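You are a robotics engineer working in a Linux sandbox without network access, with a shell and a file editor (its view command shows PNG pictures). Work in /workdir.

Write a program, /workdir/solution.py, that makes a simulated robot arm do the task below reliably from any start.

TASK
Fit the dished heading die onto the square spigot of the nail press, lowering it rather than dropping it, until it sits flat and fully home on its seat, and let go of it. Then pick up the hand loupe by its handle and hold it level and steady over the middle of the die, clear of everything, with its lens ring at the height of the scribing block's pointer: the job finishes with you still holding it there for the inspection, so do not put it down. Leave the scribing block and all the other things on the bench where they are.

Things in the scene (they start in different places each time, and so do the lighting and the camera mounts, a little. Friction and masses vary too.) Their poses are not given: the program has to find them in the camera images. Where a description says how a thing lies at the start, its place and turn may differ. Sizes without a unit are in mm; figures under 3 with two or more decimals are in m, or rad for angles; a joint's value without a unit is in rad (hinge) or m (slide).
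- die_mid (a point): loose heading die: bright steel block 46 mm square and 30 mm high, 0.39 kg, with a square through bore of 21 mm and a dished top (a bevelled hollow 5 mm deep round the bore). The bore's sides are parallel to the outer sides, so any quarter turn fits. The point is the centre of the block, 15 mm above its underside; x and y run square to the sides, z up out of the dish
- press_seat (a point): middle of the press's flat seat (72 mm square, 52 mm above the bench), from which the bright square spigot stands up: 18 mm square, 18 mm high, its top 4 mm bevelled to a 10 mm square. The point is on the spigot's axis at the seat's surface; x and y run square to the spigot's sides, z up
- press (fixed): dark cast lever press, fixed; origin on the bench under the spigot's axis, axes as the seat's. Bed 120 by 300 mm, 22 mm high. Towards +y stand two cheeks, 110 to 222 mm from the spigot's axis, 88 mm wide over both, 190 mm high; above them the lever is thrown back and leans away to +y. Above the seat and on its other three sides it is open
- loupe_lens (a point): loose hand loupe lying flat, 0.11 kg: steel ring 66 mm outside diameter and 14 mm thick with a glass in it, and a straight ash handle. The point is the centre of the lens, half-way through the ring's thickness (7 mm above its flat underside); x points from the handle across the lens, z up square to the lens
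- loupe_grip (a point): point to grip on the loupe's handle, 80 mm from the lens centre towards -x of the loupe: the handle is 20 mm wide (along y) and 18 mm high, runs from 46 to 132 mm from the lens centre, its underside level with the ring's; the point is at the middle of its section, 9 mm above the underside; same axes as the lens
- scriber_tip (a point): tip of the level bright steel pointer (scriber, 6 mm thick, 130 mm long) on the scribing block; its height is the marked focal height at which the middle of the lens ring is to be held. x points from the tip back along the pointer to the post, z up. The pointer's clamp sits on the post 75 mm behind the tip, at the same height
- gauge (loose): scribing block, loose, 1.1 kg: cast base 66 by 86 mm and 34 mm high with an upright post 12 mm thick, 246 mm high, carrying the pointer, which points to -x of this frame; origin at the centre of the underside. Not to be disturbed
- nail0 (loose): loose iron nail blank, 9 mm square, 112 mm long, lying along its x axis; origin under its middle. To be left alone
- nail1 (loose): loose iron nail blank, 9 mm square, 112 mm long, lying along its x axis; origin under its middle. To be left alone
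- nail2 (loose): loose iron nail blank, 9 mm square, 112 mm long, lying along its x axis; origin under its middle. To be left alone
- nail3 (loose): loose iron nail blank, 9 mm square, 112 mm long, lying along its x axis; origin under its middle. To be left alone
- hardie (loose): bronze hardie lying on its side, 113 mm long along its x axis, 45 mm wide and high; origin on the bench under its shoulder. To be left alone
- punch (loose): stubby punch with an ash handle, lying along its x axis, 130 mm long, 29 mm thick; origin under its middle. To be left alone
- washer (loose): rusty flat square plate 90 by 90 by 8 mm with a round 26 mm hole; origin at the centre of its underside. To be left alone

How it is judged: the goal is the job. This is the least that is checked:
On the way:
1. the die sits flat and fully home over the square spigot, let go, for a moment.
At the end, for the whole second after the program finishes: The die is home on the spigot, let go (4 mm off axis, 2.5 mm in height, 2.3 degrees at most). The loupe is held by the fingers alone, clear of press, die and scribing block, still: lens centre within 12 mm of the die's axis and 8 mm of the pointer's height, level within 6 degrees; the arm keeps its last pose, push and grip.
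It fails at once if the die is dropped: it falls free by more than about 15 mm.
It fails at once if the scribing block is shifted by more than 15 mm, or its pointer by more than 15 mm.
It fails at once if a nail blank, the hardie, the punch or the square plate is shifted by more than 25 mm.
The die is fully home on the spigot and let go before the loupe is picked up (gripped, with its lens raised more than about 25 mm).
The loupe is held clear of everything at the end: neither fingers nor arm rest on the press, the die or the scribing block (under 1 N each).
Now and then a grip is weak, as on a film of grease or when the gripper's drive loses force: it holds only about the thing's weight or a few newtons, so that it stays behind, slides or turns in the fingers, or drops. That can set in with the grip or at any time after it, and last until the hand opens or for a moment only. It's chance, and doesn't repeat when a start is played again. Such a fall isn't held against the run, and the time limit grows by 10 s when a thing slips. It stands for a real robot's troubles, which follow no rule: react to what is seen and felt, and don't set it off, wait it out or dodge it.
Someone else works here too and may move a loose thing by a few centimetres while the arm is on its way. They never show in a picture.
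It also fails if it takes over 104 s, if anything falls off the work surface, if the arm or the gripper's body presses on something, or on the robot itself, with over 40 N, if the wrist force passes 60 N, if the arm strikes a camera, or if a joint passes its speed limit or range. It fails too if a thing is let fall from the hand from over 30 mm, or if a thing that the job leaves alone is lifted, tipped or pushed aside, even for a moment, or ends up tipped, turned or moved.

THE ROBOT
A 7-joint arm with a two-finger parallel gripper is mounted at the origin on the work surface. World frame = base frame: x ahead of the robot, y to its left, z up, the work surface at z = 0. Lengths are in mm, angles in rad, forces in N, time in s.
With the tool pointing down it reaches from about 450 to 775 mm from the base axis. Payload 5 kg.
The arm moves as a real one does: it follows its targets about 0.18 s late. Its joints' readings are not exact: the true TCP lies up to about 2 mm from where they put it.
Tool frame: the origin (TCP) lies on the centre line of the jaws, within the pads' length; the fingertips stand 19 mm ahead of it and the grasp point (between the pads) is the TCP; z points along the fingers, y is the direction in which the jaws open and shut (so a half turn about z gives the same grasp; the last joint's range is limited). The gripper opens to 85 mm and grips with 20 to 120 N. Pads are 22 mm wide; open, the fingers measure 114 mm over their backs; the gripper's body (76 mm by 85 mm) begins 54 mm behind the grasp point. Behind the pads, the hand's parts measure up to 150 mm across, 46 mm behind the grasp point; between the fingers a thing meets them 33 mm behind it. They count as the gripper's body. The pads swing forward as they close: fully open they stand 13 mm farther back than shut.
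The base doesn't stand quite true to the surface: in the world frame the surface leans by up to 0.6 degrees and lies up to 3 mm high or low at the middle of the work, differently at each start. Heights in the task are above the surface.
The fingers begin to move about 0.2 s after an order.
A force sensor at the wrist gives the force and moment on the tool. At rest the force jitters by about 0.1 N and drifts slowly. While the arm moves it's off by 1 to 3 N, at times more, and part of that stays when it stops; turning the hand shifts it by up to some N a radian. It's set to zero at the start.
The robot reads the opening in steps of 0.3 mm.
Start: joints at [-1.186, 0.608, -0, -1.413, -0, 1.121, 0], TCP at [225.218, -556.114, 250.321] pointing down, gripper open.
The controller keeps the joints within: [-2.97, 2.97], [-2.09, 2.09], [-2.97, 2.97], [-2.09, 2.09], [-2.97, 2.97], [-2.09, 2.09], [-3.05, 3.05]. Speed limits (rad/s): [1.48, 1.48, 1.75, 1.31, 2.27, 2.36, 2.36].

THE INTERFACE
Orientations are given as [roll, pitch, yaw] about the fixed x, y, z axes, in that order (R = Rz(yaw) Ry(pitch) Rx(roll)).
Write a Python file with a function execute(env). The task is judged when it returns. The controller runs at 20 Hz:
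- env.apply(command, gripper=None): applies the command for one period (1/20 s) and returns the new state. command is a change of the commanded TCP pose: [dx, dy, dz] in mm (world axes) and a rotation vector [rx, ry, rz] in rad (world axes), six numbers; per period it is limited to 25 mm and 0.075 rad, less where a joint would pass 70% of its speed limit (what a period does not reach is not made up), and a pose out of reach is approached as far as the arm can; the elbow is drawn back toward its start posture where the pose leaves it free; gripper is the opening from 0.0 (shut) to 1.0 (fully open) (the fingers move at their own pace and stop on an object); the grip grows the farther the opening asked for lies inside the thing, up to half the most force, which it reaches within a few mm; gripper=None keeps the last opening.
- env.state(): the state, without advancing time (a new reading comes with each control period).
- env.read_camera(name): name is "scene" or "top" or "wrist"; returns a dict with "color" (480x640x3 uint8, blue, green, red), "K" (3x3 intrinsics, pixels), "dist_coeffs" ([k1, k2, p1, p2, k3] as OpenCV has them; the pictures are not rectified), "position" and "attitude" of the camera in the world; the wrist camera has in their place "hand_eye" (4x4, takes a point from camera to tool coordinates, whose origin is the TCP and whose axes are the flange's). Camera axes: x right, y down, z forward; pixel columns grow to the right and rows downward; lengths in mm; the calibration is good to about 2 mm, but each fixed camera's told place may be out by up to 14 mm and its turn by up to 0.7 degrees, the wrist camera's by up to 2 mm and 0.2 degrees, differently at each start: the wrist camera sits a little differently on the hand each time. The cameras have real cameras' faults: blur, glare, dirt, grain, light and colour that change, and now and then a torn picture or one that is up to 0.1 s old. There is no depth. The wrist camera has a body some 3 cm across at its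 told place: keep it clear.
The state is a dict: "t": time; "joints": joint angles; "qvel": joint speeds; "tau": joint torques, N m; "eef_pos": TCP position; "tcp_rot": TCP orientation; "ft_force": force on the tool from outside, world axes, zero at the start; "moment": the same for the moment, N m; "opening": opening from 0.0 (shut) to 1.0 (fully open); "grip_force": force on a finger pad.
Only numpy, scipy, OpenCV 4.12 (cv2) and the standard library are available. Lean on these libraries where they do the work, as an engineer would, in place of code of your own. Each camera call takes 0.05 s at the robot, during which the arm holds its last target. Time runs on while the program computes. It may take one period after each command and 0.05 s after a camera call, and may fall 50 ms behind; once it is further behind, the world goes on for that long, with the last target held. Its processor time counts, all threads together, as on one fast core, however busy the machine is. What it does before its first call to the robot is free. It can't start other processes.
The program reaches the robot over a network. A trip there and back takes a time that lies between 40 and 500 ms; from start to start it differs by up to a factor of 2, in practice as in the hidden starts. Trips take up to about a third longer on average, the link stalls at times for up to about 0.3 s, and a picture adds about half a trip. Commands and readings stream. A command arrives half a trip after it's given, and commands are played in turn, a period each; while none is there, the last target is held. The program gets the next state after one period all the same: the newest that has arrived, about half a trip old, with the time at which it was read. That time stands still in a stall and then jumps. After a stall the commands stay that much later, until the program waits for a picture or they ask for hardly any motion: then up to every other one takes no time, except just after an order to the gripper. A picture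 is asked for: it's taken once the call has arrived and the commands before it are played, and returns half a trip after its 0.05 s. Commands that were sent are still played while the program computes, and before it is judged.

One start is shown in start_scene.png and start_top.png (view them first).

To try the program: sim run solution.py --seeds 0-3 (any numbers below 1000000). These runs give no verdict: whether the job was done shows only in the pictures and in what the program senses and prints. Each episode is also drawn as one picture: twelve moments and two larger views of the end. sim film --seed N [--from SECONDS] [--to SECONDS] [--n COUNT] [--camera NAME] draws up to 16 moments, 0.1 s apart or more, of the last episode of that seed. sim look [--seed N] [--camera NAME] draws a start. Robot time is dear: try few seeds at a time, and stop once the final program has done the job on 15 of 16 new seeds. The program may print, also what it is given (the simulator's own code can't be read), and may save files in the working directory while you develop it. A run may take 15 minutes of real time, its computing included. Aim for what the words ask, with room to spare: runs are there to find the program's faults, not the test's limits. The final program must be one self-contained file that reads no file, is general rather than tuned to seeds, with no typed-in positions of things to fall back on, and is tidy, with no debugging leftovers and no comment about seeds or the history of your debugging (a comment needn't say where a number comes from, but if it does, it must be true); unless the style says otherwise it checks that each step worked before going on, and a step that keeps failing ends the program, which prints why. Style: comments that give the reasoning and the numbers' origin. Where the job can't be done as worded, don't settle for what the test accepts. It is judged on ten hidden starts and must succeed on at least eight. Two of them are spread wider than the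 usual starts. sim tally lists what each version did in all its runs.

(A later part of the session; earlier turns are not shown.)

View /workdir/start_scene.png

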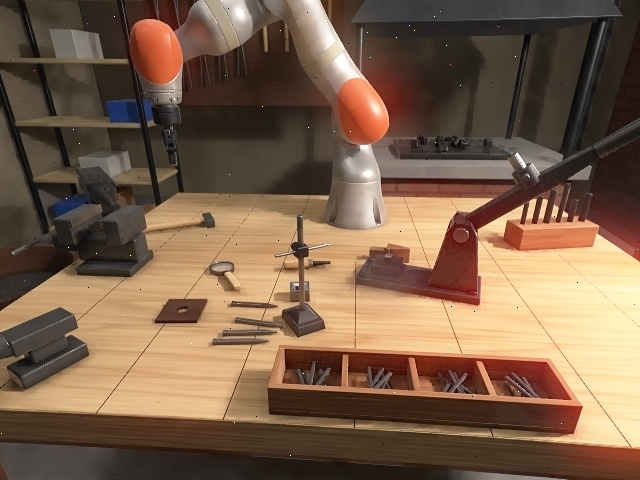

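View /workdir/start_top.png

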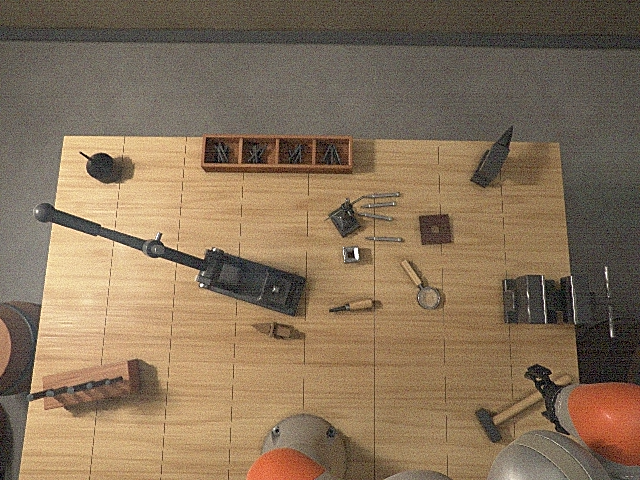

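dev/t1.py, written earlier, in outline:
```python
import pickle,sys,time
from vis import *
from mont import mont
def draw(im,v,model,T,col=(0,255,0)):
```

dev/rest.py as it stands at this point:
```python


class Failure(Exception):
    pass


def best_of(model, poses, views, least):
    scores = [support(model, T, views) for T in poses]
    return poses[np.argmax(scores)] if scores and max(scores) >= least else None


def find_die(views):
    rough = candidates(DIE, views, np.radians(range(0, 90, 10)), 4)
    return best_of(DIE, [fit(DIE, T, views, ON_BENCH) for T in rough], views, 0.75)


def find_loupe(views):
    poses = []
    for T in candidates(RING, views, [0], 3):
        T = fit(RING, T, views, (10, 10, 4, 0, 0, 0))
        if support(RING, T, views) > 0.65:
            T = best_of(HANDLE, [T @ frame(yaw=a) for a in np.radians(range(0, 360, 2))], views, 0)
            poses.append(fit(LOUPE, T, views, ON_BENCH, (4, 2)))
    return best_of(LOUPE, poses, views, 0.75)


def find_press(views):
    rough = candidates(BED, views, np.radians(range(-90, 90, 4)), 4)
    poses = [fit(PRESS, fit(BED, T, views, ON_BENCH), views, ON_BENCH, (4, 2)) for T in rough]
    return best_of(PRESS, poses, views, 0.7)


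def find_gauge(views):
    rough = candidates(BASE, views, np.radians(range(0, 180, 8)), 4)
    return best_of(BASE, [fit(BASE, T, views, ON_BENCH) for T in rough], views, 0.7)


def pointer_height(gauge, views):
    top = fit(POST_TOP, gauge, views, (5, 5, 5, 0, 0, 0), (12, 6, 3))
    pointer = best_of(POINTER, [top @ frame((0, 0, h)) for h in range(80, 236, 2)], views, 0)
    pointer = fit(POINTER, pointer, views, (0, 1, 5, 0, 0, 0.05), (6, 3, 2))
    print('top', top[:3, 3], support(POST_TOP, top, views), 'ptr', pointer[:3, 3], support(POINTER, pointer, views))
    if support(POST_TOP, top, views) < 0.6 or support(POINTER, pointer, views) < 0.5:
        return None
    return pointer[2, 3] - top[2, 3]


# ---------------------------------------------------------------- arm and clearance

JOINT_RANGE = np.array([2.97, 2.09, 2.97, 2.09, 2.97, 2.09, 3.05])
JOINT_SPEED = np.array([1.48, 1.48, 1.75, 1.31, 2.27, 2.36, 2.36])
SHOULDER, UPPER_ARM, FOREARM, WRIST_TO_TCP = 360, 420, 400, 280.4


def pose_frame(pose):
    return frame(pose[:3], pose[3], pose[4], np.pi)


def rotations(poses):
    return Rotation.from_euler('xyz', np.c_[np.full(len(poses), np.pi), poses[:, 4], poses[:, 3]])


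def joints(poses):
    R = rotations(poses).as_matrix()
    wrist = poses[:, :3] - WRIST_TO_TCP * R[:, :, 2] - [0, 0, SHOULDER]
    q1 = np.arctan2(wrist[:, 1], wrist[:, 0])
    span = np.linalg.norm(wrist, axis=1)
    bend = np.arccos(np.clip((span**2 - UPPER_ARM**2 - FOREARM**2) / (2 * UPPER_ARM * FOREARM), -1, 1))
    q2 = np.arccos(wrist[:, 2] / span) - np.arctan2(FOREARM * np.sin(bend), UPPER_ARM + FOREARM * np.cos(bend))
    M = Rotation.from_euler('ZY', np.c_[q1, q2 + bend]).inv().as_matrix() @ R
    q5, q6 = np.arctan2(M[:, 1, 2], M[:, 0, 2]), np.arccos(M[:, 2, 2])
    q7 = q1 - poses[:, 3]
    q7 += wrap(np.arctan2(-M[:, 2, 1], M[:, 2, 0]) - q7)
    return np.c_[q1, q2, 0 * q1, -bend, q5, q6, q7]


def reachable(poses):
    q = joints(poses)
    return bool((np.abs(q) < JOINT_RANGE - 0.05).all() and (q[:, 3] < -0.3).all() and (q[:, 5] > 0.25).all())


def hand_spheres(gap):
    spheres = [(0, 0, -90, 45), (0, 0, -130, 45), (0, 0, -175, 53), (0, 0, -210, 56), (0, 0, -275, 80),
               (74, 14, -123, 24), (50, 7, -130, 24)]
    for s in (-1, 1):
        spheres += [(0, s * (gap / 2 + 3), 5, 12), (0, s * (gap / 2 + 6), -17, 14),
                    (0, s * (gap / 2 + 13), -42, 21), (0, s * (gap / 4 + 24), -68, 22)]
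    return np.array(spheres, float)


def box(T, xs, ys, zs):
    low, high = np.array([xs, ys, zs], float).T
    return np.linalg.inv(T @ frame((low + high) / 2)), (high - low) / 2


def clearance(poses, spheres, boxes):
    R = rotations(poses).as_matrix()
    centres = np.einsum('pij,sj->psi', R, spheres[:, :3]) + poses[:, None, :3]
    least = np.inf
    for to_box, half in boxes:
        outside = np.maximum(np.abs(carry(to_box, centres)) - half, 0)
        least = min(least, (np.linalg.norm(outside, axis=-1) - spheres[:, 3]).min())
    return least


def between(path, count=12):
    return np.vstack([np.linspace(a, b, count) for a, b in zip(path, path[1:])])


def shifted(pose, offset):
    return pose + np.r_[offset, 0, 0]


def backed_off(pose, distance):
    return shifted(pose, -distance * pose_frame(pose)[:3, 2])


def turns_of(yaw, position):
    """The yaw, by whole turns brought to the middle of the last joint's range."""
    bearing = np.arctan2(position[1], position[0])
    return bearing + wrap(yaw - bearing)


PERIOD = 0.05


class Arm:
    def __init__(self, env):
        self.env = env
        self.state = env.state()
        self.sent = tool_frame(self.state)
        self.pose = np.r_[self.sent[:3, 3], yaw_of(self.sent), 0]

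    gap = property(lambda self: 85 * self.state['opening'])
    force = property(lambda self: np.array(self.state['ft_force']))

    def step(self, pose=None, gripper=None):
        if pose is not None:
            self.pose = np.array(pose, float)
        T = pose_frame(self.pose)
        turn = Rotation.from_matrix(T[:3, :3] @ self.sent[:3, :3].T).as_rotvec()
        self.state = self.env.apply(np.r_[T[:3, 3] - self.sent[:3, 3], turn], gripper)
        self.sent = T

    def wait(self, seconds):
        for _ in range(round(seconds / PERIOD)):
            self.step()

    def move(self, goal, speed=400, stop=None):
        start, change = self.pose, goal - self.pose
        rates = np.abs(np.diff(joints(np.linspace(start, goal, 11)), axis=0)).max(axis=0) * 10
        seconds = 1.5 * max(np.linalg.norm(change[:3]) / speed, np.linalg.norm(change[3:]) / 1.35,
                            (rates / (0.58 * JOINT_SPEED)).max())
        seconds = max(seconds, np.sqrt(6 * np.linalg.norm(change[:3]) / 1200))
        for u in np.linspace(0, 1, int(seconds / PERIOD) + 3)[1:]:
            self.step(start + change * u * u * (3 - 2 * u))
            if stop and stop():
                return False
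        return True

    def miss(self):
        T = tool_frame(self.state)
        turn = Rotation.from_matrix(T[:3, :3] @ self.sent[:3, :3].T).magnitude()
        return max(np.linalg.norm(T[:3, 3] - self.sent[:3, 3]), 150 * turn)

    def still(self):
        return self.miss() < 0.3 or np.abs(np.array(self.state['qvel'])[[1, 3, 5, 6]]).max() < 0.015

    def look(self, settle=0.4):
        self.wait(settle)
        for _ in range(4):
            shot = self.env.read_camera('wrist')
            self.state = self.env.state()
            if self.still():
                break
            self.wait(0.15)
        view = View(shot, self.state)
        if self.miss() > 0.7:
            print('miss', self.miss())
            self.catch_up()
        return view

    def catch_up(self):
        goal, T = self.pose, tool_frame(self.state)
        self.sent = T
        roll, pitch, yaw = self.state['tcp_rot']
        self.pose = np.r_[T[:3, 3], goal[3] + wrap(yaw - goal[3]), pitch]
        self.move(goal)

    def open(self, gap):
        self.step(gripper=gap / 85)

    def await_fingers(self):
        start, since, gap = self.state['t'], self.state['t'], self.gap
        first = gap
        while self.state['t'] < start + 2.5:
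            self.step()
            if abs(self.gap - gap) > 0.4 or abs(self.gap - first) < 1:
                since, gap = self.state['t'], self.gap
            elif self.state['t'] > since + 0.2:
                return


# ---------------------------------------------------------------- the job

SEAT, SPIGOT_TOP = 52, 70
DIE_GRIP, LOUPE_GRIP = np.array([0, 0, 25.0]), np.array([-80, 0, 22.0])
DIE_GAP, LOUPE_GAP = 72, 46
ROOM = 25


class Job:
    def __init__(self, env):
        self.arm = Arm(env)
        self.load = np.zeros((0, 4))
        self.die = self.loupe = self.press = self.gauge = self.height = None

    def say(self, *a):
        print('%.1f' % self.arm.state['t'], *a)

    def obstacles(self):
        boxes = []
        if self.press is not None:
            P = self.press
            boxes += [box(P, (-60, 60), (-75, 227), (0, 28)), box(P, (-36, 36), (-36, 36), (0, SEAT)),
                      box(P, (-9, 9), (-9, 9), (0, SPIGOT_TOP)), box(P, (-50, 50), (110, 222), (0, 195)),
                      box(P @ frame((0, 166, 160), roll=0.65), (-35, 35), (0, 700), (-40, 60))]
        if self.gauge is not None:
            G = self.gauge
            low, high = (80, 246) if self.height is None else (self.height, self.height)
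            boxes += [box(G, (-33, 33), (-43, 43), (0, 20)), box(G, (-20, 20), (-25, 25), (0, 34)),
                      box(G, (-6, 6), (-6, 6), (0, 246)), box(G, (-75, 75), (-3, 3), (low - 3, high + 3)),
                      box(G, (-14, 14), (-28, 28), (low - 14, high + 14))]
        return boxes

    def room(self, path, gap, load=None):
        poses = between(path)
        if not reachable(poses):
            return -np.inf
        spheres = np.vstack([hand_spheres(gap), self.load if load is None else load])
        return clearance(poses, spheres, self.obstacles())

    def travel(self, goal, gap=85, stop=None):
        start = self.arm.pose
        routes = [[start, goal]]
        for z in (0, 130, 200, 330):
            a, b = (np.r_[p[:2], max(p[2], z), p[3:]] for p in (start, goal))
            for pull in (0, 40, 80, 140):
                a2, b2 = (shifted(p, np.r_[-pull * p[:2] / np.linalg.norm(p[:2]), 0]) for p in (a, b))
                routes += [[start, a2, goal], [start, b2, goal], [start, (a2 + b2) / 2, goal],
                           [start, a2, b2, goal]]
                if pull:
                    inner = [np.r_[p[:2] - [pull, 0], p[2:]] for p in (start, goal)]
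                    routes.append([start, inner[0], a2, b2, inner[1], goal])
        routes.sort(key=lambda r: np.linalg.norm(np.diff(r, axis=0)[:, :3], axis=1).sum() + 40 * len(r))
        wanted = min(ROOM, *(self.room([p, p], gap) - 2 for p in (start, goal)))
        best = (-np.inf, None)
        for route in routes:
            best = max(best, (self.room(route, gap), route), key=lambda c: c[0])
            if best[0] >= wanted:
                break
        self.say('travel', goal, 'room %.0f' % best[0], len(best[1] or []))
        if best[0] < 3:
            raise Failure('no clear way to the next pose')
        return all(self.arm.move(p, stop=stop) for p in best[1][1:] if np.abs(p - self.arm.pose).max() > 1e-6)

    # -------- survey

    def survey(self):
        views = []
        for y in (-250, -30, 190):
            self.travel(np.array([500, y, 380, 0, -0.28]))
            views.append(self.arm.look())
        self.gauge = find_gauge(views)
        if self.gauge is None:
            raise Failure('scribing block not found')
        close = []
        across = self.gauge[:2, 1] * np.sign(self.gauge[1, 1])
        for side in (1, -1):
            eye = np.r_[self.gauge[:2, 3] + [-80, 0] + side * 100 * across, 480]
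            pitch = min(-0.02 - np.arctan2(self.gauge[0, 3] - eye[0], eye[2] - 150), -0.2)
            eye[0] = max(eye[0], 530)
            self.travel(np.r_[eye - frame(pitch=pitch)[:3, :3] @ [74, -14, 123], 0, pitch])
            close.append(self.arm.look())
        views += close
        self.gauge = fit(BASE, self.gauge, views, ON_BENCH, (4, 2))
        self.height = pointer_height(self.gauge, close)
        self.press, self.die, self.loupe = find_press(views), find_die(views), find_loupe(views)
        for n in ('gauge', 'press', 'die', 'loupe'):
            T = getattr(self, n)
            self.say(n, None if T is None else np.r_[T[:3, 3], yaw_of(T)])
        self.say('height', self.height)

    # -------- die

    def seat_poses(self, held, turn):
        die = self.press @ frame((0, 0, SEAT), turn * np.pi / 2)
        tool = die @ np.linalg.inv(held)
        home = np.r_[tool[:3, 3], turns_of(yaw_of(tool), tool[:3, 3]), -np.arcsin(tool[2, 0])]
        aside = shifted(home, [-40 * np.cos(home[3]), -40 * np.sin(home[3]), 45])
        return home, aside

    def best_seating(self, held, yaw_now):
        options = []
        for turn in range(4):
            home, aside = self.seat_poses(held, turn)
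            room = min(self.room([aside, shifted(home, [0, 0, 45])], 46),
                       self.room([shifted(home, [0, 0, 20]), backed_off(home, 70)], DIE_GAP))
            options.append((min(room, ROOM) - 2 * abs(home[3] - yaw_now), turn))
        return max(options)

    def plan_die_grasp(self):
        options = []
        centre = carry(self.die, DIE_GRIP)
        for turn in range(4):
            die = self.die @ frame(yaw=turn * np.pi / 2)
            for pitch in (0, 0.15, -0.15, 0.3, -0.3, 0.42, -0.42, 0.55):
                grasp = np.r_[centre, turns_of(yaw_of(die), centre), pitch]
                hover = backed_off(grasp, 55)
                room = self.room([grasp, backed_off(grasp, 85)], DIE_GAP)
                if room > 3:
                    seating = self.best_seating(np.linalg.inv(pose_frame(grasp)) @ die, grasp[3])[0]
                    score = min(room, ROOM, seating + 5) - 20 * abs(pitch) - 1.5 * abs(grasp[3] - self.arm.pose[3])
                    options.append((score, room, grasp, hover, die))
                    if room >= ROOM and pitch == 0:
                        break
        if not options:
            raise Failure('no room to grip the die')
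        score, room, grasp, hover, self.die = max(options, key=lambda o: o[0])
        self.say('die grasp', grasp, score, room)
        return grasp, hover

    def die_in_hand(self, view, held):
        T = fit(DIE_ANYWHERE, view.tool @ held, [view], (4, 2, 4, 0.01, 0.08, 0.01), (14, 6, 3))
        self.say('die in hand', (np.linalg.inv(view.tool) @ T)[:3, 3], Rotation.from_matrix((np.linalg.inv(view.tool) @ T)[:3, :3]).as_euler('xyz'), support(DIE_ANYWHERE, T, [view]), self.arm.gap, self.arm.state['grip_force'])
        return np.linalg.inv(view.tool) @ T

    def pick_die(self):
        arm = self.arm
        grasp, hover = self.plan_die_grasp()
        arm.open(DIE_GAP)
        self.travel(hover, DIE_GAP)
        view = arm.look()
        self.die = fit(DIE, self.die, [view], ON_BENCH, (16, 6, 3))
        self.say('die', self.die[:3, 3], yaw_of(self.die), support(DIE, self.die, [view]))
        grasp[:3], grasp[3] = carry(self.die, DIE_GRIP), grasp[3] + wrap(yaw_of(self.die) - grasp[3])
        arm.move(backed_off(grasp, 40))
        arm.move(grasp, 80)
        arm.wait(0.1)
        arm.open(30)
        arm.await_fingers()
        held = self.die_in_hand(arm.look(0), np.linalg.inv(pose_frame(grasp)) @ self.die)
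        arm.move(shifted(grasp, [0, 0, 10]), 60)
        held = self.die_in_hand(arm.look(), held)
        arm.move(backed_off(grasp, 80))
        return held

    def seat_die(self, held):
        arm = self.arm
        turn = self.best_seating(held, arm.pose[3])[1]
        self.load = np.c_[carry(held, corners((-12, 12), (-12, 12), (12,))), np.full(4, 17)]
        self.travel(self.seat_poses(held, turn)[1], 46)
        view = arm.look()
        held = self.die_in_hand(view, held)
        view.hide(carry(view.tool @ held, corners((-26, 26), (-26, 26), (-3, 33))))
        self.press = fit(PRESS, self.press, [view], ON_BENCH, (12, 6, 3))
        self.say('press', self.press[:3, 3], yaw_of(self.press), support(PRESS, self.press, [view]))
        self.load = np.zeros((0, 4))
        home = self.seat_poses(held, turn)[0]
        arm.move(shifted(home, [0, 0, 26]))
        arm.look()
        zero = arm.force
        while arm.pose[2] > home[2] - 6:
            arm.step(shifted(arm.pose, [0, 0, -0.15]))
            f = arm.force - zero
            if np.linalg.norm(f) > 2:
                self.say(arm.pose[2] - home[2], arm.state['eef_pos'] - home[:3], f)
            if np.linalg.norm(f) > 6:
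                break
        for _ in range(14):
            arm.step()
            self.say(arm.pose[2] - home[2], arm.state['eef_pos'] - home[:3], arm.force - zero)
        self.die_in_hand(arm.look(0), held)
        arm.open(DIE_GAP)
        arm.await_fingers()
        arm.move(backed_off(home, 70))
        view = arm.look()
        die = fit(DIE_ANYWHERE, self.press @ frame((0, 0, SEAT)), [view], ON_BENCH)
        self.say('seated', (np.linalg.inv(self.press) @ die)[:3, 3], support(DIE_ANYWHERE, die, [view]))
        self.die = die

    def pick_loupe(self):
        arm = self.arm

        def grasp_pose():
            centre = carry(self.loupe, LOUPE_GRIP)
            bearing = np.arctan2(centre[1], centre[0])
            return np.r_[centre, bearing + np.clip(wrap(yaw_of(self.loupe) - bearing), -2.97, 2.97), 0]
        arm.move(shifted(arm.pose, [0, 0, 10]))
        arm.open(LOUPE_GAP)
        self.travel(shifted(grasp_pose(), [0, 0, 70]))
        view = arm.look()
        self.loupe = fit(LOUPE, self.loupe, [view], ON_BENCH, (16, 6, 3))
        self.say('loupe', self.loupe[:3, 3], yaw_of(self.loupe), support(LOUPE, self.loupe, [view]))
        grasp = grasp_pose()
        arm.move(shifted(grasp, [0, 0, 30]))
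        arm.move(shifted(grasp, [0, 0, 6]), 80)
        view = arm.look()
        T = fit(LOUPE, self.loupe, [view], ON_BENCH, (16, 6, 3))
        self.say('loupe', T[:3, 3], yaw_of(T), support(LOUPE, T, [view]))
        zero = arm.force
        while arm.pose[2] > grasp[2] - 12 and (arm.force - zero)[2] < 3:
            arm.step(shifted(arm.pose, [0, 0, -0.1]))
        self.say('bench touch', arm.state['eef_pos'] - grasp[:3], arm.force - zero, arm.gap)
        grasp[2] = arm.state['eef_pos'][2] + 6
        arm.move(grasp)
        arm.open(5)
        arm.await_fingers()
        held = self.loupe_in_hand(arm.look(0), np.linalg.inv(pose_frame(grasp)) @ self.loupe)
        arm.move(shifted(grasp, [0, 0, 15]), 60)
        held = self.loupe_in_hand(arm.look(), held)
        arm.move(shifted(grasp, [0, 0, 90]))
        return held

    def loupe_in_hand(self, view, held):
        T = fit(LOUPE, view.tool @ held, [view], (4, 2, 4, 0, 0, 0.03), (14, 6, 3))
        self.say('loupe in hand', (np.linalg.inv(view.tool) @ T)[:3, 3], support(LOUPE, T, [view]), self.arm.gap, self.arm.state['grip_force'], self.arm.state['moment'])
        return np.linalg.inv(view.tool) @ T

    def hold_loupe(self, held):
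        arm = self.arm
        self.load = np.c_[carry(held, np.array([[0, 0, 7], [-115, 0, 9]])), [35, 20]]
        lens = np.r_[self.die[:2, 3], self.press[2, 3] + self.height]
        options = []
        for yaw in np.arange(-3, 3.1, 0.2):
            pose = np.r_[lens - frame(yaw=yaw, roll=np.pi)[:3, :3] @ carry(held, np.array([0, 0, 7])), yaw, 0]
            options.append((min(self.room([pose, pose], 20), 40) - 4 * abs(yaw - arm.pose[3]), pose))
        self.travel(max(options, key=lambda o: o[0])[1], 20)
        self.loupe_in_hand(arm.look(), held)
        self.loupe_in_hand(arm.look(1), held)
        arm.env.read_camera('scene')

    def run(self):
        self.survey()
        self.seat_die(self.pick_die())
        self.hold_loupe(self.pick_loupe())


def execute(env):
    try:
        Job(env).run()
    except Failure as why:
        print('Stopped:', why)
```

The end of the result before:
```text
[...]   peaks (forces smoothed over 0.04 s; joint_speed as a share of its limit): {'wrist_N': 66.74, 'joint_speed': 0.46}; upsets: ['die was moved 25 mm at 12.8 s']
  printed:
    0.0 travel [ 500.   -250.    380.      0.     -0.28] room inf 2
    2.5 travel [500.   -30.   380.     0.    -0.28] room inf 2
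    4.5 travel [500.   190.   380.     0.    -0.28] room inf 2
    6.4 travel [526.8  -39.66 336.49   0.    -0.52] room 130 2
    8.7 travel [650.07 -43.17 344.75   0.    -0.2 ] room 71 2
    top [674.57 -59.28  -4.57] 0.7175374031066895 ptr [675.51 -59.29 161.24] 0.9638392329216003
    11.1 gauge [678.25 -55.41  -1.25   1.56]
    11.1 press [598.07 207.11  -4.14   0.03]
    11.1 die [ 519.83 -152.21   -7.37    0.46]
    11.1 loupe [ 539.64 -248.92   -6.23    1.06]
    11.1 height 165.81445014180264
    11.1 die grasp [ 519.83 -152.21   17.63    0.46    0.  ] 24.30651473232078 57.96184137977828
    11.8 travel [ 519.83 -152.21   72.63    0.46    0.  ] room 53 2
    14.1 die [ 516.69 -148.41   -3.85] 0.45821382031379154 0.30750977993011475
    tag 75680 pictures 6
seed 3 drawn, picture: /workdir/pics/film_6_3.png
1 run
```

```bash
cd /workdir; python3 - <<'E'
s=open('dev/rest.py').read()
s=s.replace("""        grasp, hover = self.plan_die_grasp()
        arm.open(DIE_GAP)
        self.travel(hover, DIE_GAP)
        view = arm.look()
        self.die = fit(DIE, self.die, [view], ON_BENCH, (16, 6, 3))
        self.say('die', self.die[:3, 3], yaw_of(self.die), support(DIE, self.die, [view]))
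        grasp[:3], grasp[3] = carry(self.die, DIE_GRIP), grasp[3] + wrap(yaw_of(self.die) - grasp[3])
""","""        arm.open(DIE_GAP)
        while True:
            grasp, hover = self.plan_die_grasp()
            self.travel(hover, DIE_GAP)
            view = arm.look()
            old, self.die = self.die, find_die([view])
            self.die = fit(DIE, self.die, [view], ON_BENCH, (6, 3))
            self.say('die', self.die[:3, 3], yaw_of(self.die), support(DIE, self.die, [view]))
            if np.linalg.norm(self.die[:2, 3] - old[:2, 3]) < 8:
                break
        self.die = self.die @ frame(yaw=np.pi / 2 * round((grasp[3] - yaw_of(self.die)) / (np.pi / 2)))
        grasp[:3], grasp[3] = carry(self.die, DIE_GRIP), grasp[3] + wrap(yaw_of(self.die) - grasp[3])
""")
s=s.replace("""        self.travel(shifted(grasp_pose(), [0, 0, 70]))
        view = arm.look()
        self.loupe = fit(LOUPE, self.loupe, [view], ON_BENCH, (16, 6, 3))
        self.say('loupe', self.loupe[:3, 3], yaw_of(self.loupe), support(LOUPE, self.loupe, [view]))
""","""        while True:
            self.travel(shifted(grasp_pose(), [0, 0, 70]))
            view = arm.look()
            old, self.loupe = self.loupe, find_loupe([view])
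            self.say('loupe', self.loupe[:3, 3], yaw_of(self.loupe), support(LOUPE, self.loupe, [view]))
            if np.linalg.norm(self.loupe[:2, 3] - old[:2, 3]) < 8:
                break
""")
open('dev/rest.py','w').write(s)
E
cat dev/vis.py dev/rest.py dev/rec.py > dev/try.py; sim run dev/try.py --seeds 3
```

```text
seed 3: ran (52.61 s, 0.91 s of it while the program computed)
  peaks (forces smoothed over 0.04 s; joint_speed as a share of its limit): {'wrist_N': 21.89, 'joint_speed': 0.51}; upsets: ['die was moved 25 mm at 12.7 s']
  printed:
    0.0 travel [ 500.   -250.    380.      0.     -0.28] room inf 2
    2.5 travel [500.   -30.   380.     0.    -0.28] room inf 2
    4.5 travel [500.   190.   380.     0.    -0.28] room inf 2
    6.4 travel [526.8  -39.66 336.49   0.    -0.52] room 130 2
    8.6 travel [650.07 -43.17 344.75   0.    -0.2 ] room 71 2
    top [674.65 -59.28  -4.71] 0.7376301288604736 ptr [675.49 -59.29 161.28] 0.965766191482544
    11.1 gauge [678.26 -55.4   -1.28   1.56]
    11.1 press [598.05 207.09  -4.08   0.03]
    11.1 die [ 519.83 -152.22   -7.37    0.46]
    11.1 loupe [ 539.65 -248.97   -6.31    1.06]
    11.1 height 165.9915884777167
    11.7 die grasp [ 519.83 -152.22   17.63    0.46    0.  ] 24.30647477645618 57.96871961303795
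    11.7 travel [ 519.83 -152.22   72.63    0.46    0.  ] room 53 2
    13.9 die [ 509.15 -132.83   -3.43] 0.4638359214291806 0.9716973304748535
    13.9 die grasp [ 509.15 -132.83   21.57    0.46    0.  ] 24.997771341400046 56.97394328512807
    13.9 travel [ 509.15 -132.83   76.57    0.46    0.  ] room 60 2
    15.4 die [ 508.82 -132.76   -3.29] 0.46197053124931137 1.0
    18.1 die in hand [-2.74 -0.36 28.63] [-3.14 -0.03 -0.  ] 1.0 44.71258782201405 61.023521572351456
    19.3 die in hand [-4.12 -0.49 30.09] [ 3.14 -0.05 -0.  ] 1.0 44.71258782201405 61.753266379237175
    19.9 travel [560.59 205.47 123.18   0.03  -0.05] room 26 2
    22.2 die in hand [-3.85 -0.25 29.86] [-3.14 -0.05 -0.  ] 1.0 44.71258782201405 61.73335634171963
    22.2 press [595.43 203.79  -4.86] 0.030307523675472094 0.798338770866394
    27.7 13.549999999999528 [-0.19 -0.05 14.7 ] [-1.35 -0.71  1.81]
    27.8 13.399999999999523 [-0.23 -0.04 14.54] [-2.51 -0.74  2.87]
    27.8 13.249999999999517 [-0.28 -0.04 14.39] [-3.19 -0.75  3.65]
    27.9 13.099999999999511 [-0.32 -0.03 14.25] [-3.83 -0.97  4.77]
    27.9 13.099999999999511 [-0.35 -0.03 14.14] [-4.51 -0.76  5.94]
    27.9 13.099999999999511 [-0.37 -0.03 14.1 ] [-4.58 -0.92  6.34]
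    28.0 13.099999999999511 [-0.41 -0.02 13.96] [-5.58 -1.04  7.39]
    28.1 13.099999999999511 [-0.49 -0.01 13.74] [-7.32 -1.09  9.55]
    28.1 13.099999999999511 [-0.53 -0.01 13.61] [-8.31 -1.12 10.75]
    28.2 13.099999999999511 [-0.59 -0.   13.45] [-9.13 -0.82 12.23]
    28.2 13.099999999999511 [-0.63  0.01 13.37] [-9.77 -1.14 13.01]
    28.3 13.099999999999511 [-0.66  0.01 13.27] [-10.42  -1.09  13.62]
    28.3 13.099999999999511 [-0.69  0.01 13.22] [-10.74  -1.02  14.21]
    28.4 13.099999999999511 [-0.7   0.03 13.17] [-10.86  -1.05  15.05]
    28.4 13.099999999999511 [-0.7   0.02 13.16] [-10.78  -1.1   15.34]
    28.5 13.099999999999511 [-0.7   0.02 13.15] [-11.    -1.11  15.12]
    28.5 13.099999999999511 [-0.71  0.02 13.13] [-10.97  -1.13  15.51]
    28.6 13.099999999999511 [-0.7   0.01 13.13] [-10.81  -1.22  15.44]
    29.0 die in hand [-6.01 -0.4  31.49] [ 3.14 -0.09 -0.  ] 0.8535013198852539 44.71258782201405 63.39844934642315
    31.5 seated [-0.84  0.08 57.13] 1.0
    31.8 travel [ 500.51 -318.74   85.69    1.06    0.  ] room 34 2
    35.0 loupe [ 542.16 -249.89   -5.11] 1.064572939777468 1.0
    36.9 loupe [ 542.31 -249.93   -5.03] 1.0621569736280405 1.0
    43.0 bench touch [ 0.03 -0.02 -5.41] [-1.15  0.56  4.28] 46.05128805620608
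    44.7 loupe in hand [80.06 -0.09 22.74] 1.0 18.474063231850113 59.22421395778656 [-0.13 -0.15  0.01]
    46.0 loupe in hand [80.13 -0.12 23.08] 1.0 18.474063231850113 58.644145131111145 [-0.06  0.03  0.01]
    46.7 travel [551.39 136.35 177.21   1.     0.  ] room 54 2
    49.3 loupe in hand [80.15 -0.19 23.22] 0.7452584505081177 18.474063231850113 58.64109814167023 [-0.06  0.04 -0.  ]
    50.8 loupe in hand [80.14 -0.19 23.27] 0.7309617400169373 18.474063231850113 58.64080309867859 [-0.06  0.03 -0.  ]
    tag 75680 pictures 20
seed 3 drawn, picture: /workdir/pics/film_7_3.png
1 run
```

```bash
cd /workdir; cat > dev/sh.py <<'E'
import pickle,sys
from t1 import *
sh=pickle.load(open(f'data/s_{sys.argv[1]}.pkl','rb'))[0]
ims=[]
for i in map(int,sys.argv[2:]):
    s=sh[i]; im=show(s,View(s,s['state'])) if s['name']=='wrist' else s['color'].copy()
    cv2.putText(im,'%d t=%.1f'%(i,s['state']['t']),(5,20),0,0.6,(0,255,255),2); ims.append(im)
cv2.imwrite('z.png',mont(ims,3 if len(ims)>4 else 2))
E
python3 dev/sh.py 75680 3 4 6 7 8 9 11 12 13 15 17 19
```

View /workdir/z.png

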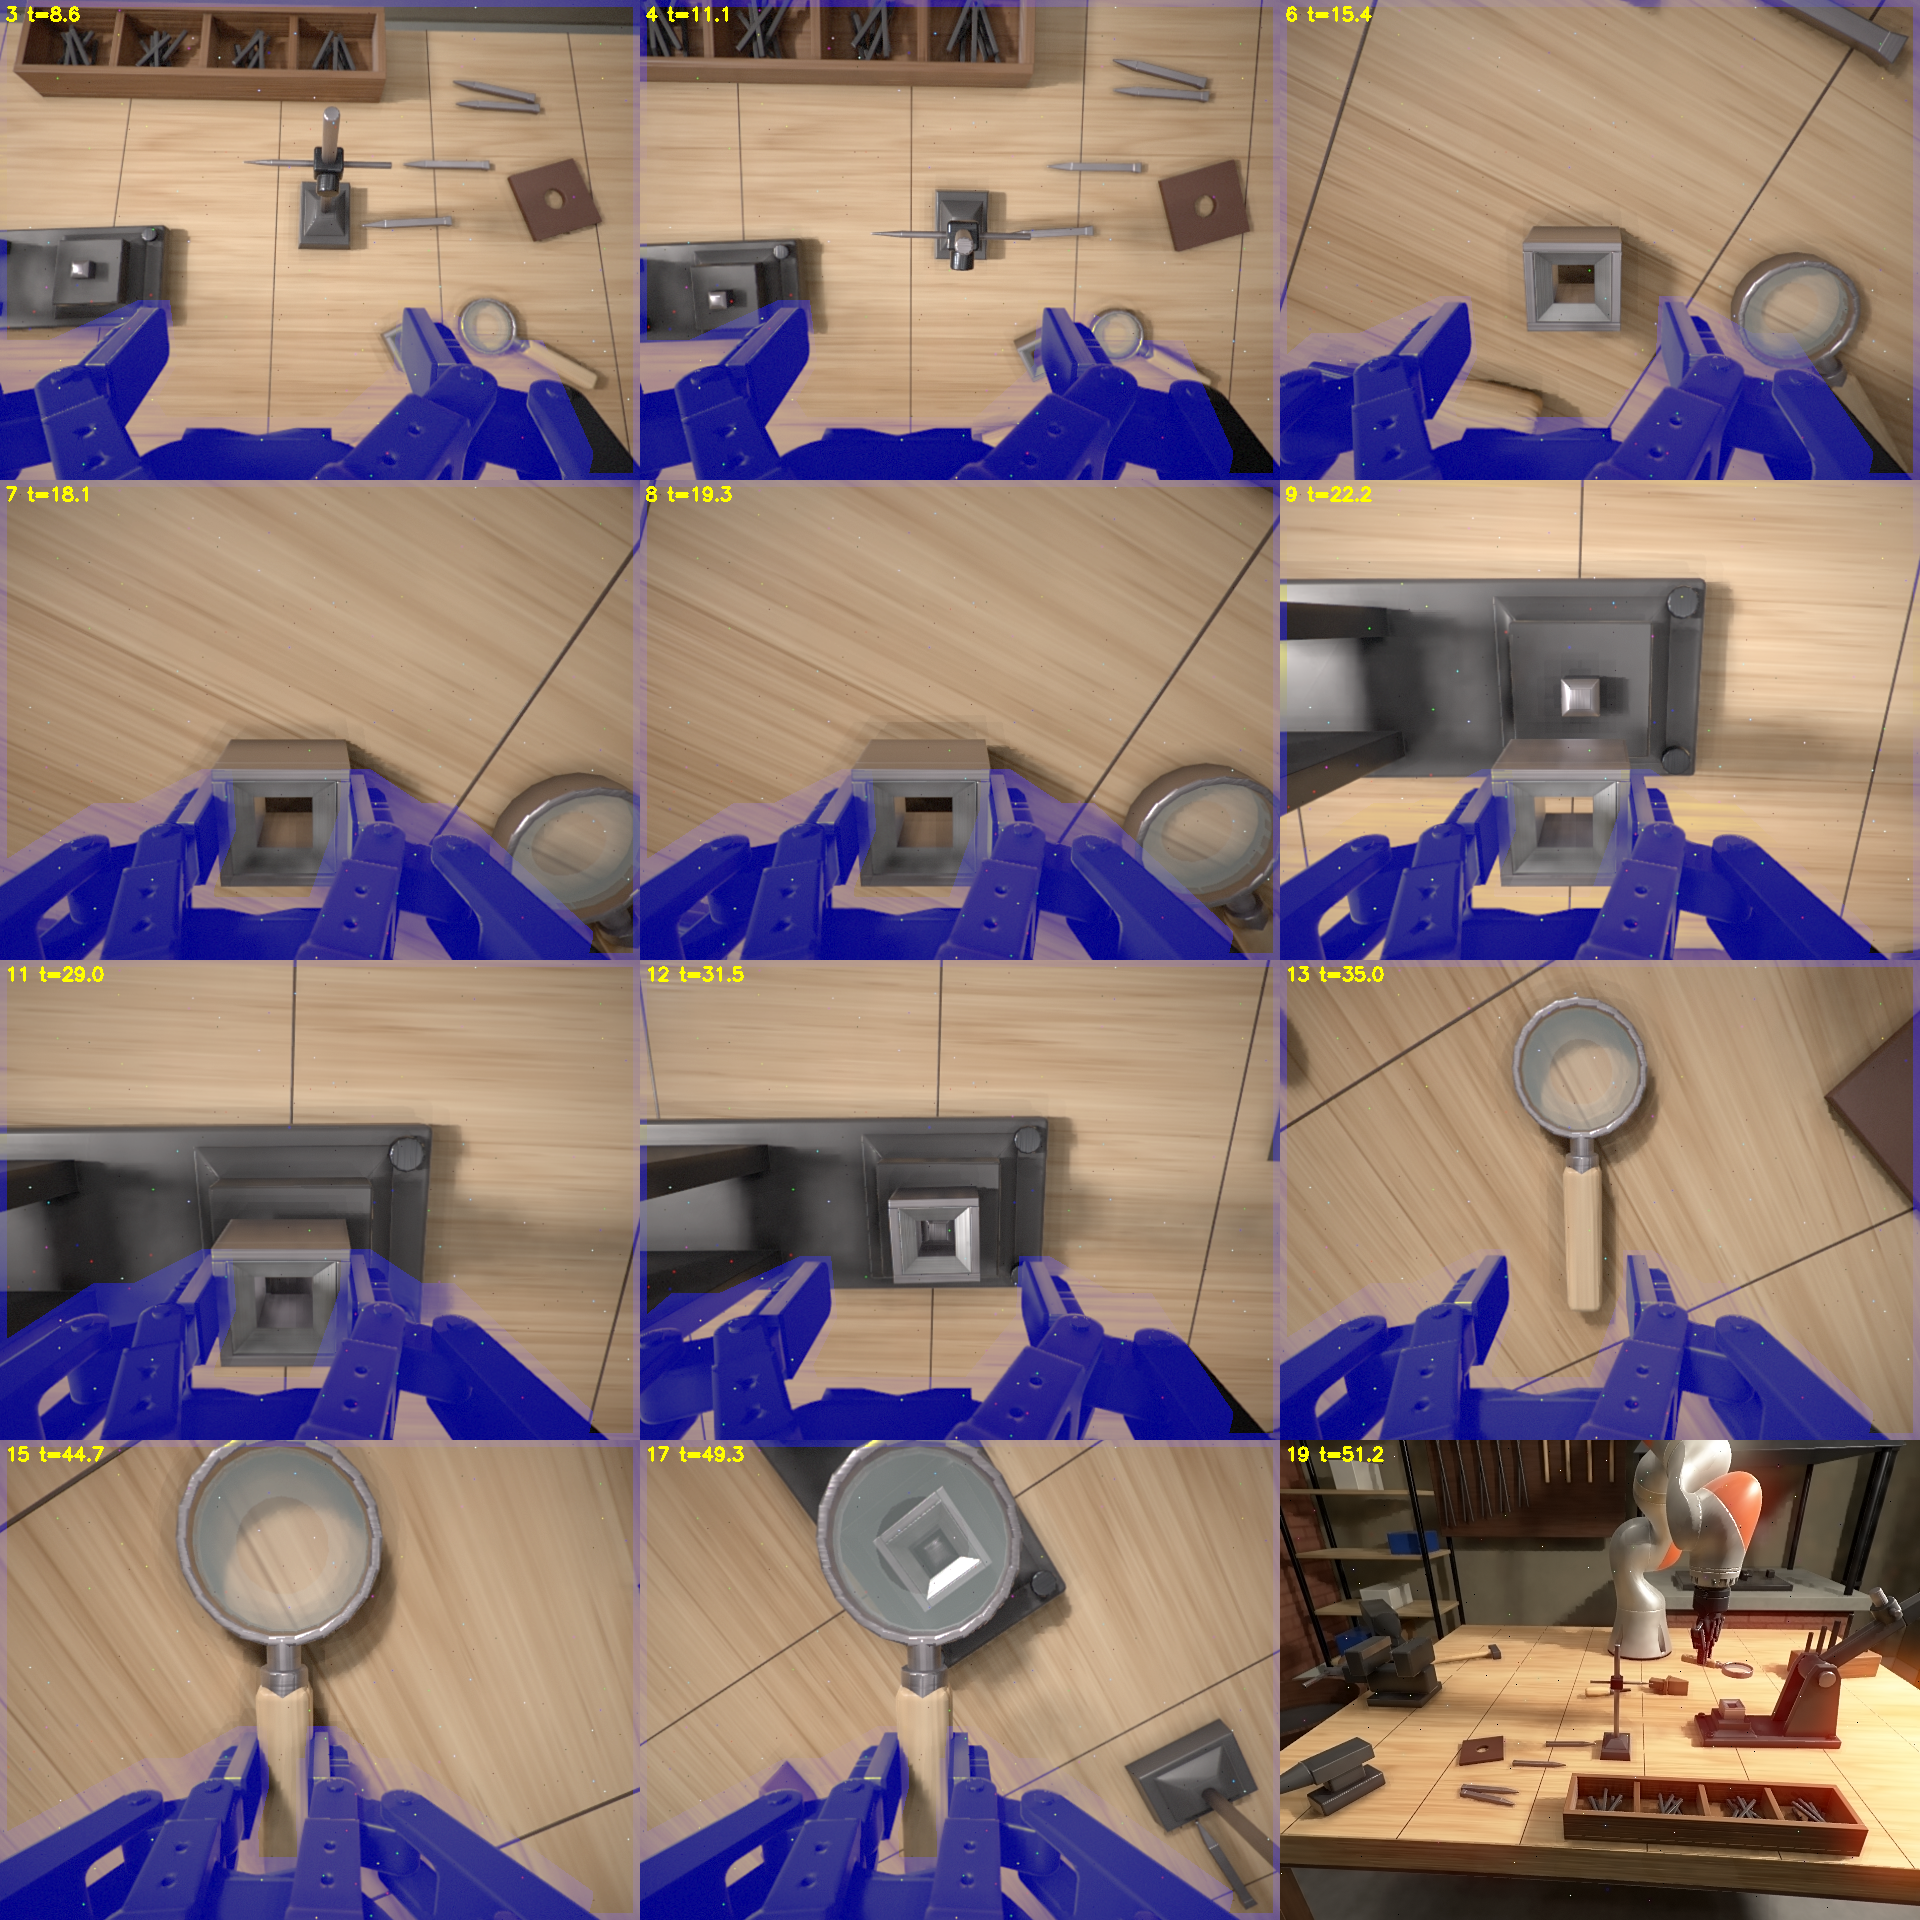

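```bash
cd /workdir; cat > dev/c.py <<'E'
from t1 import *
sh,log=pickle.load(open('data/s_75680.pkl','rb'))
for c,g,s in log:
    if 42.7<s['t']<43.7: print(round(s['t'],2),c[2].round(2),s['eef_pos'],s['ft_force'])
def rect(i,T,half,o=600,cx=0):
    s=sh[i];v=View(s,s['state']);im=cv2.undistort(s['color'],s['K'],s['dist_coeffs']).astype(np.float32); im=im*(150/np.median(im[:300,:,2])); im=(255*np.clip(im/255,0,1)**0.7).astype(np.uint8)
    u=(np.arange(o)-o/2+.5)*2*half/o;X,Y=np.meshgrid(u,-u)
    r=cv2.remap(im,v.project(carry(T,np.dstack([X,Y,0*X]))).astype(np.float32),None,cv2.INTER_CUBIC)
    st=10 if half>40 else 5
    for k in range(-half,half+1,st):
        p=int(o/2+k*o/2/half); cv2.circle(r,(p,o//2),1,(0,0,255),-1);cv2.circle(r,(o//2,p),1,(0,0,255),-1)
    return r
def crop(im,x,y,r): return cv2.resize(cv2.getRectSubPix(im,(2*r,2*r),(x,y)),(600,600),interpolation=cv2.INTER_CUBIC)
P=frame((595.2,203.8,0.3),0.0303)
old=pickle.load(open('data/s_6649.pkl','rb'))[0]
cv2.imwrite('z.png',mont([rect(9,P@frame((0,0,21)),80),rect(9,P@frame((0,0,52)),50),rect(9,P@frame((0,0,66)),20),rect(6,frame((508.82,-132.76,26.7),.462),30),crop(old[5]['color'],345,80,30),crop(cv2.imread('pics/look_10.png'),400,280,65)],3))
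E
python3 dev/c.py
```

View /workdir/z.png

```text
42.71 -0.1 [ 503.37 -319.86   12.09] [-0.44 -0.16 -0.4 ]
42.77 -0.1 [ 503.37 -319.86   11.98] [-0.16 -0.08 -0.38]
42.82 -0.1 [ 503.37 -319.86   11.88] [-0.12 -0.2  -0.52]
42.86 -0.1 [ 503.36 -319.86   11.79] [-0.37 -0.04 -0.65]
42.91 -0.1 [ 503.37 -319.86   11.7 ] [-0.43 -0.26 -0.56]
42.97 -0.1 [ 503.37 -319.86   11.58] [-0.53 -0.15 -0.04]
43.0 -0.1 [ 503.38 -319.86   11.53] [-0.84 -0.08  1.39]
43.05 -0.1 [ 503.4  -319.87   11.48] [-1.55  0.22  4.06]
43.08 0.73 [ 503.41 -319.88   11.45] [-1.9   0.79  5.75]
43.13 1.73 [ 503.43 -319.89   11.42] [-2.52  0.97  8.22]
43.2 2.07 [ 503.45 -319.9    11.35] [-3.48  1.87 12.54]
43.27 1.73 [ 503.48 -319.92   11.3 ] [-4.72  2.45 16.87]
43.32 0.73 [ 503.51 -319.94   11.27] [-5.59  3.12 19.61]
43.35 0.0 [ 503.52 -319.95   11.24] [-6.16  3.37 21.3 ]
43.4 0.0 [ 503.52 -319.94   11.27] [-6.08  2.93 19.55]
43.47 0.0 [ 503.4  -319.87   11.58] [-1.8   0.34  0.94]
43.49 0.0 [ 503.37 -319.86   11.84] [-0.68 -0.39 -0.78]
43.53 0.0 [ 503.34 -319.84   12.62] [-0.4   0.39 -1.07]
43.62 0.0 [ 503.36 -319.86   14.7 ] [ 0.16 -0.44 -0.45]
43.67 0.0 [ 503.39 -319.88   15.7 ] [-0.17 -1.08 -0.24]
```

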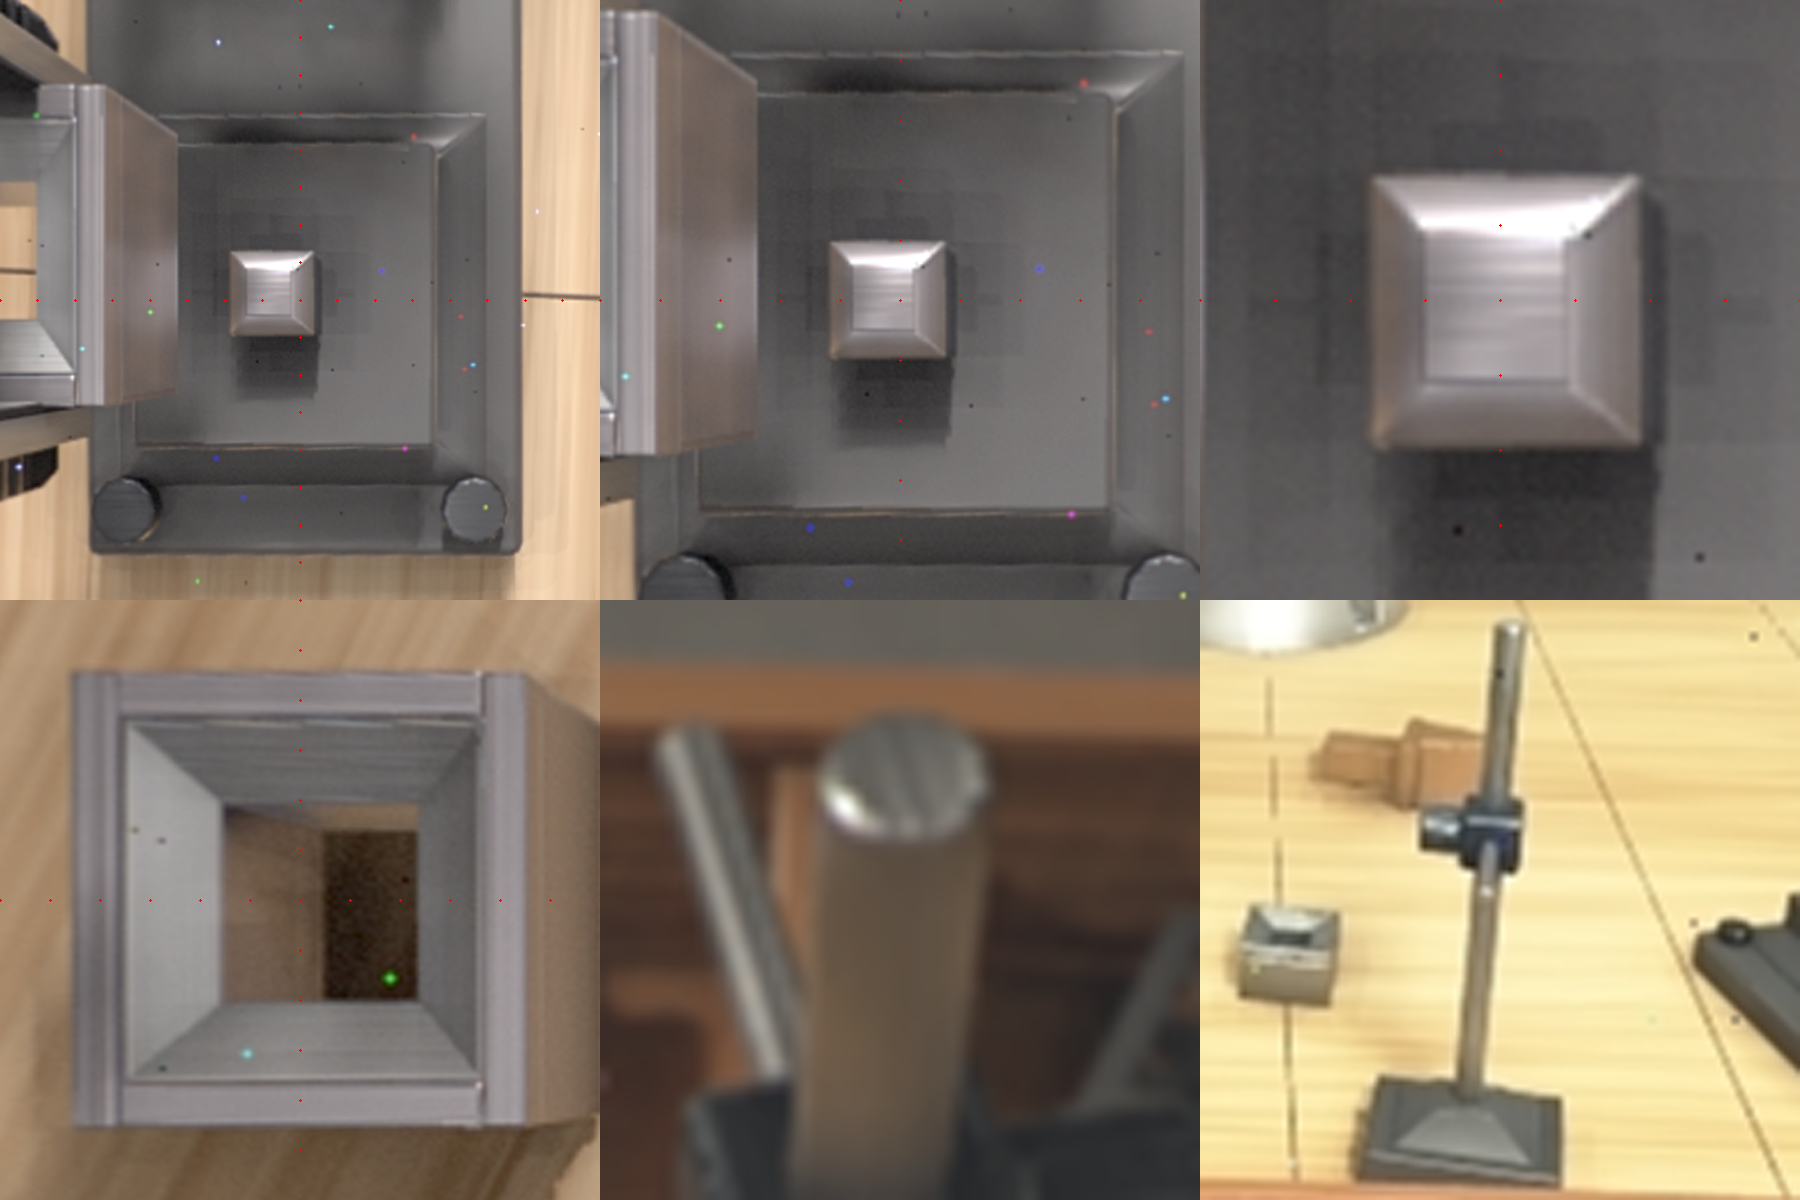

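```bash
cd /workdir; cat > dev/d.py <<'E'
from t1 import *
sh,log=pickle.load(open('data/s_75680.pkl','rb'))
V=[View(s,s['state']) if s['name']=='wrist' else None for s in sh]
def rel(v,T):
    M=np.linalg.inv(v.tool)@T; return np.r_[M[:3,3],np.degrees(Rotation.from_matrix(M[:3,:3]@np.diag([1,-1,-1])).as_euler('xyz'))]
for hb in (10.2,10.5):
  DIE=Model(rectangle(22.7,22.7,30,GREY,4)+rectangle(hb,hb,25,GREY,2,True))
  for i in (5,6): print(hb,i,fit(DIE,frame((508.8,-132.8,-3),.462),[V[i]],ON_BENCH)[:3,3])
  H=Model(rectangle(22.7,22.7,30,STEEL,4)+rectangle(hb,hb,25,STEEL,2,True)+line((23,-22,0.4),(23,22,0.4),ANY,4)+line((23,-23,2),(23,-23,28),ANY,2)+line((23,23,2),(23,23,28),ANY,2))
  for i in range(7,12):
    v=V[i]; v.free[:]=1
    T=fit(H,v.tool@frame((0,0,25),roll=np.pi),[v],(4,2,4,0.005,0.1,0.02),(10,5,2));print(i,rel(v,T),support(H,T,[v]))
P=frame((595.2,203.8,0.3),0.0303)
SS=Model(rectangle(35.3,35.3,52,ANY,3)+rectangle(9,9,66,BRIGHT,2))
v=V[9];v.hide(carry(v.tool,corners((-26,26),(-26,26),(-8,28))))
print('seat',fit(SS,P,[v],ON_BENCH,(4,2))[:3,3])
for hw,z,e in [(59,21,73),(59,15,69.5),(59.5,13,70),(58,19,68.5)]:
    B=Model(line((-hw,-e,z),(hw,-e,z),GREY,6)+line((hw,-e,z),(hw,100,z),GREY,8)+line((-hw,100,z),(-hw,-e,z),GREY,8))
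    print(hw,z,e,[fit(B,P,[V[i]],(10,10,10,0,0,.1))[:3,3] for i in (1,2,9,12)])
for r in (28.5,29.5):
  L=Model(circle(32.7,13,STEEL,16)+circle(r,14,GREY,16,True))
  for i in range(15,19):
    v=V[i];T=fit(L,v.tool@frame((80,0,23),roll=np.pi),[v],(4,4,4,0,0,0),(6,3,2));print(r,i,rel(v,T)[:3],support(L,T,[v]))
E
python3 dev/d.py
```

```text
10.2 5 [ 509.19 -132.81   -3.34]
10.2 6 [ 508.85 -132.73   -3.2 ]
7 [-0.72  0.07 26.56 -0.01 -0.37  0.1 ] 0.9475488662719727
8 [-0.68  0.06 26.59 -0.02 -0.31  0.02] 0.9471945762634277
9 [-0.09  0.15 26.06  0.01  0.37 -0.16] 0.9341648817062378
10 [-0.09  0.14 26.04  0.02  0.43 -0.21] 0.973576545715332
11 [-0.38  0.11 26.    0.03 -0.13 -0.15] 0.9185121059417725
10.5 5 [ 509.21 -132.83   -3.32]
10.5 6 [ 508.86 -132.75   -3.2 ]
7 [-0.69  0.11 26.52 -0.01 -0.36  0.06] 0.9502904415130615
8 [-0.74  0.1  26.66 -0.02 -0.34  0.05] 0.9527695775032043
9 [-0.13  0.13 26.12  0.01  0.39 -0.15] 0.9321381449699402
10 [-0.1   0.13 26.07  0.02  0.42 -0.2 ] 0.9723221063613892
11 [-0.39  0.1  26.02  0.03 -0.15 -0.13] 0.9193810224533081
seat [595.11 203.66  -2.28]
59 21 73 [array([598.95, 211.51,  -7.17]), array([595.7 , 208.97,  -9.06]), array([595.44, 207.85,  -4.76]), array([595.48, 207.85,  -5.04])]
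59 15 69.5 [array([599.08, 208.1 ,  -1.38]), array([595.85, 205.45,  -3.37]), array([595.67, 204.09,   0.22]), array([595.6 , 204.36,   0.96])]
59.5 13 70 [array([599.59, 210.08,  -3.49]), array([596.33, 205.62,  -5.53]), array([595.39, 204.1 ,   0.28]), array([595.03, 204.37,   0.77])]
58 19 68.5 [array([598.07, 204.13,   2.84]), array([594.87, 205.12,   1.01]), array([596.21, 204.11,   0.24]), array([596.73, 204.32,   1.3 ])]
28.5 15 [80.48  0.1  21.88] 0.9401723146438599
28.5 16 [80.5  -0.02 22.28] 0.9053415060043335
28.5 17 [80.16 -0.11 22.92] 0.5679693222045898
28.5 18 [80.14 -0.1  22.93] 0.5714455842971802
29.5 15 [80.13 -0.07 24.06] 1.0
29.5 16 [80.19 -0.13 24.31] 1.0
29.5 17 [79.99 -0.09 23.43] 0.6221988201141357
29.5 18 [79.99 -0.09 23.42] 0.6244087815284729
```

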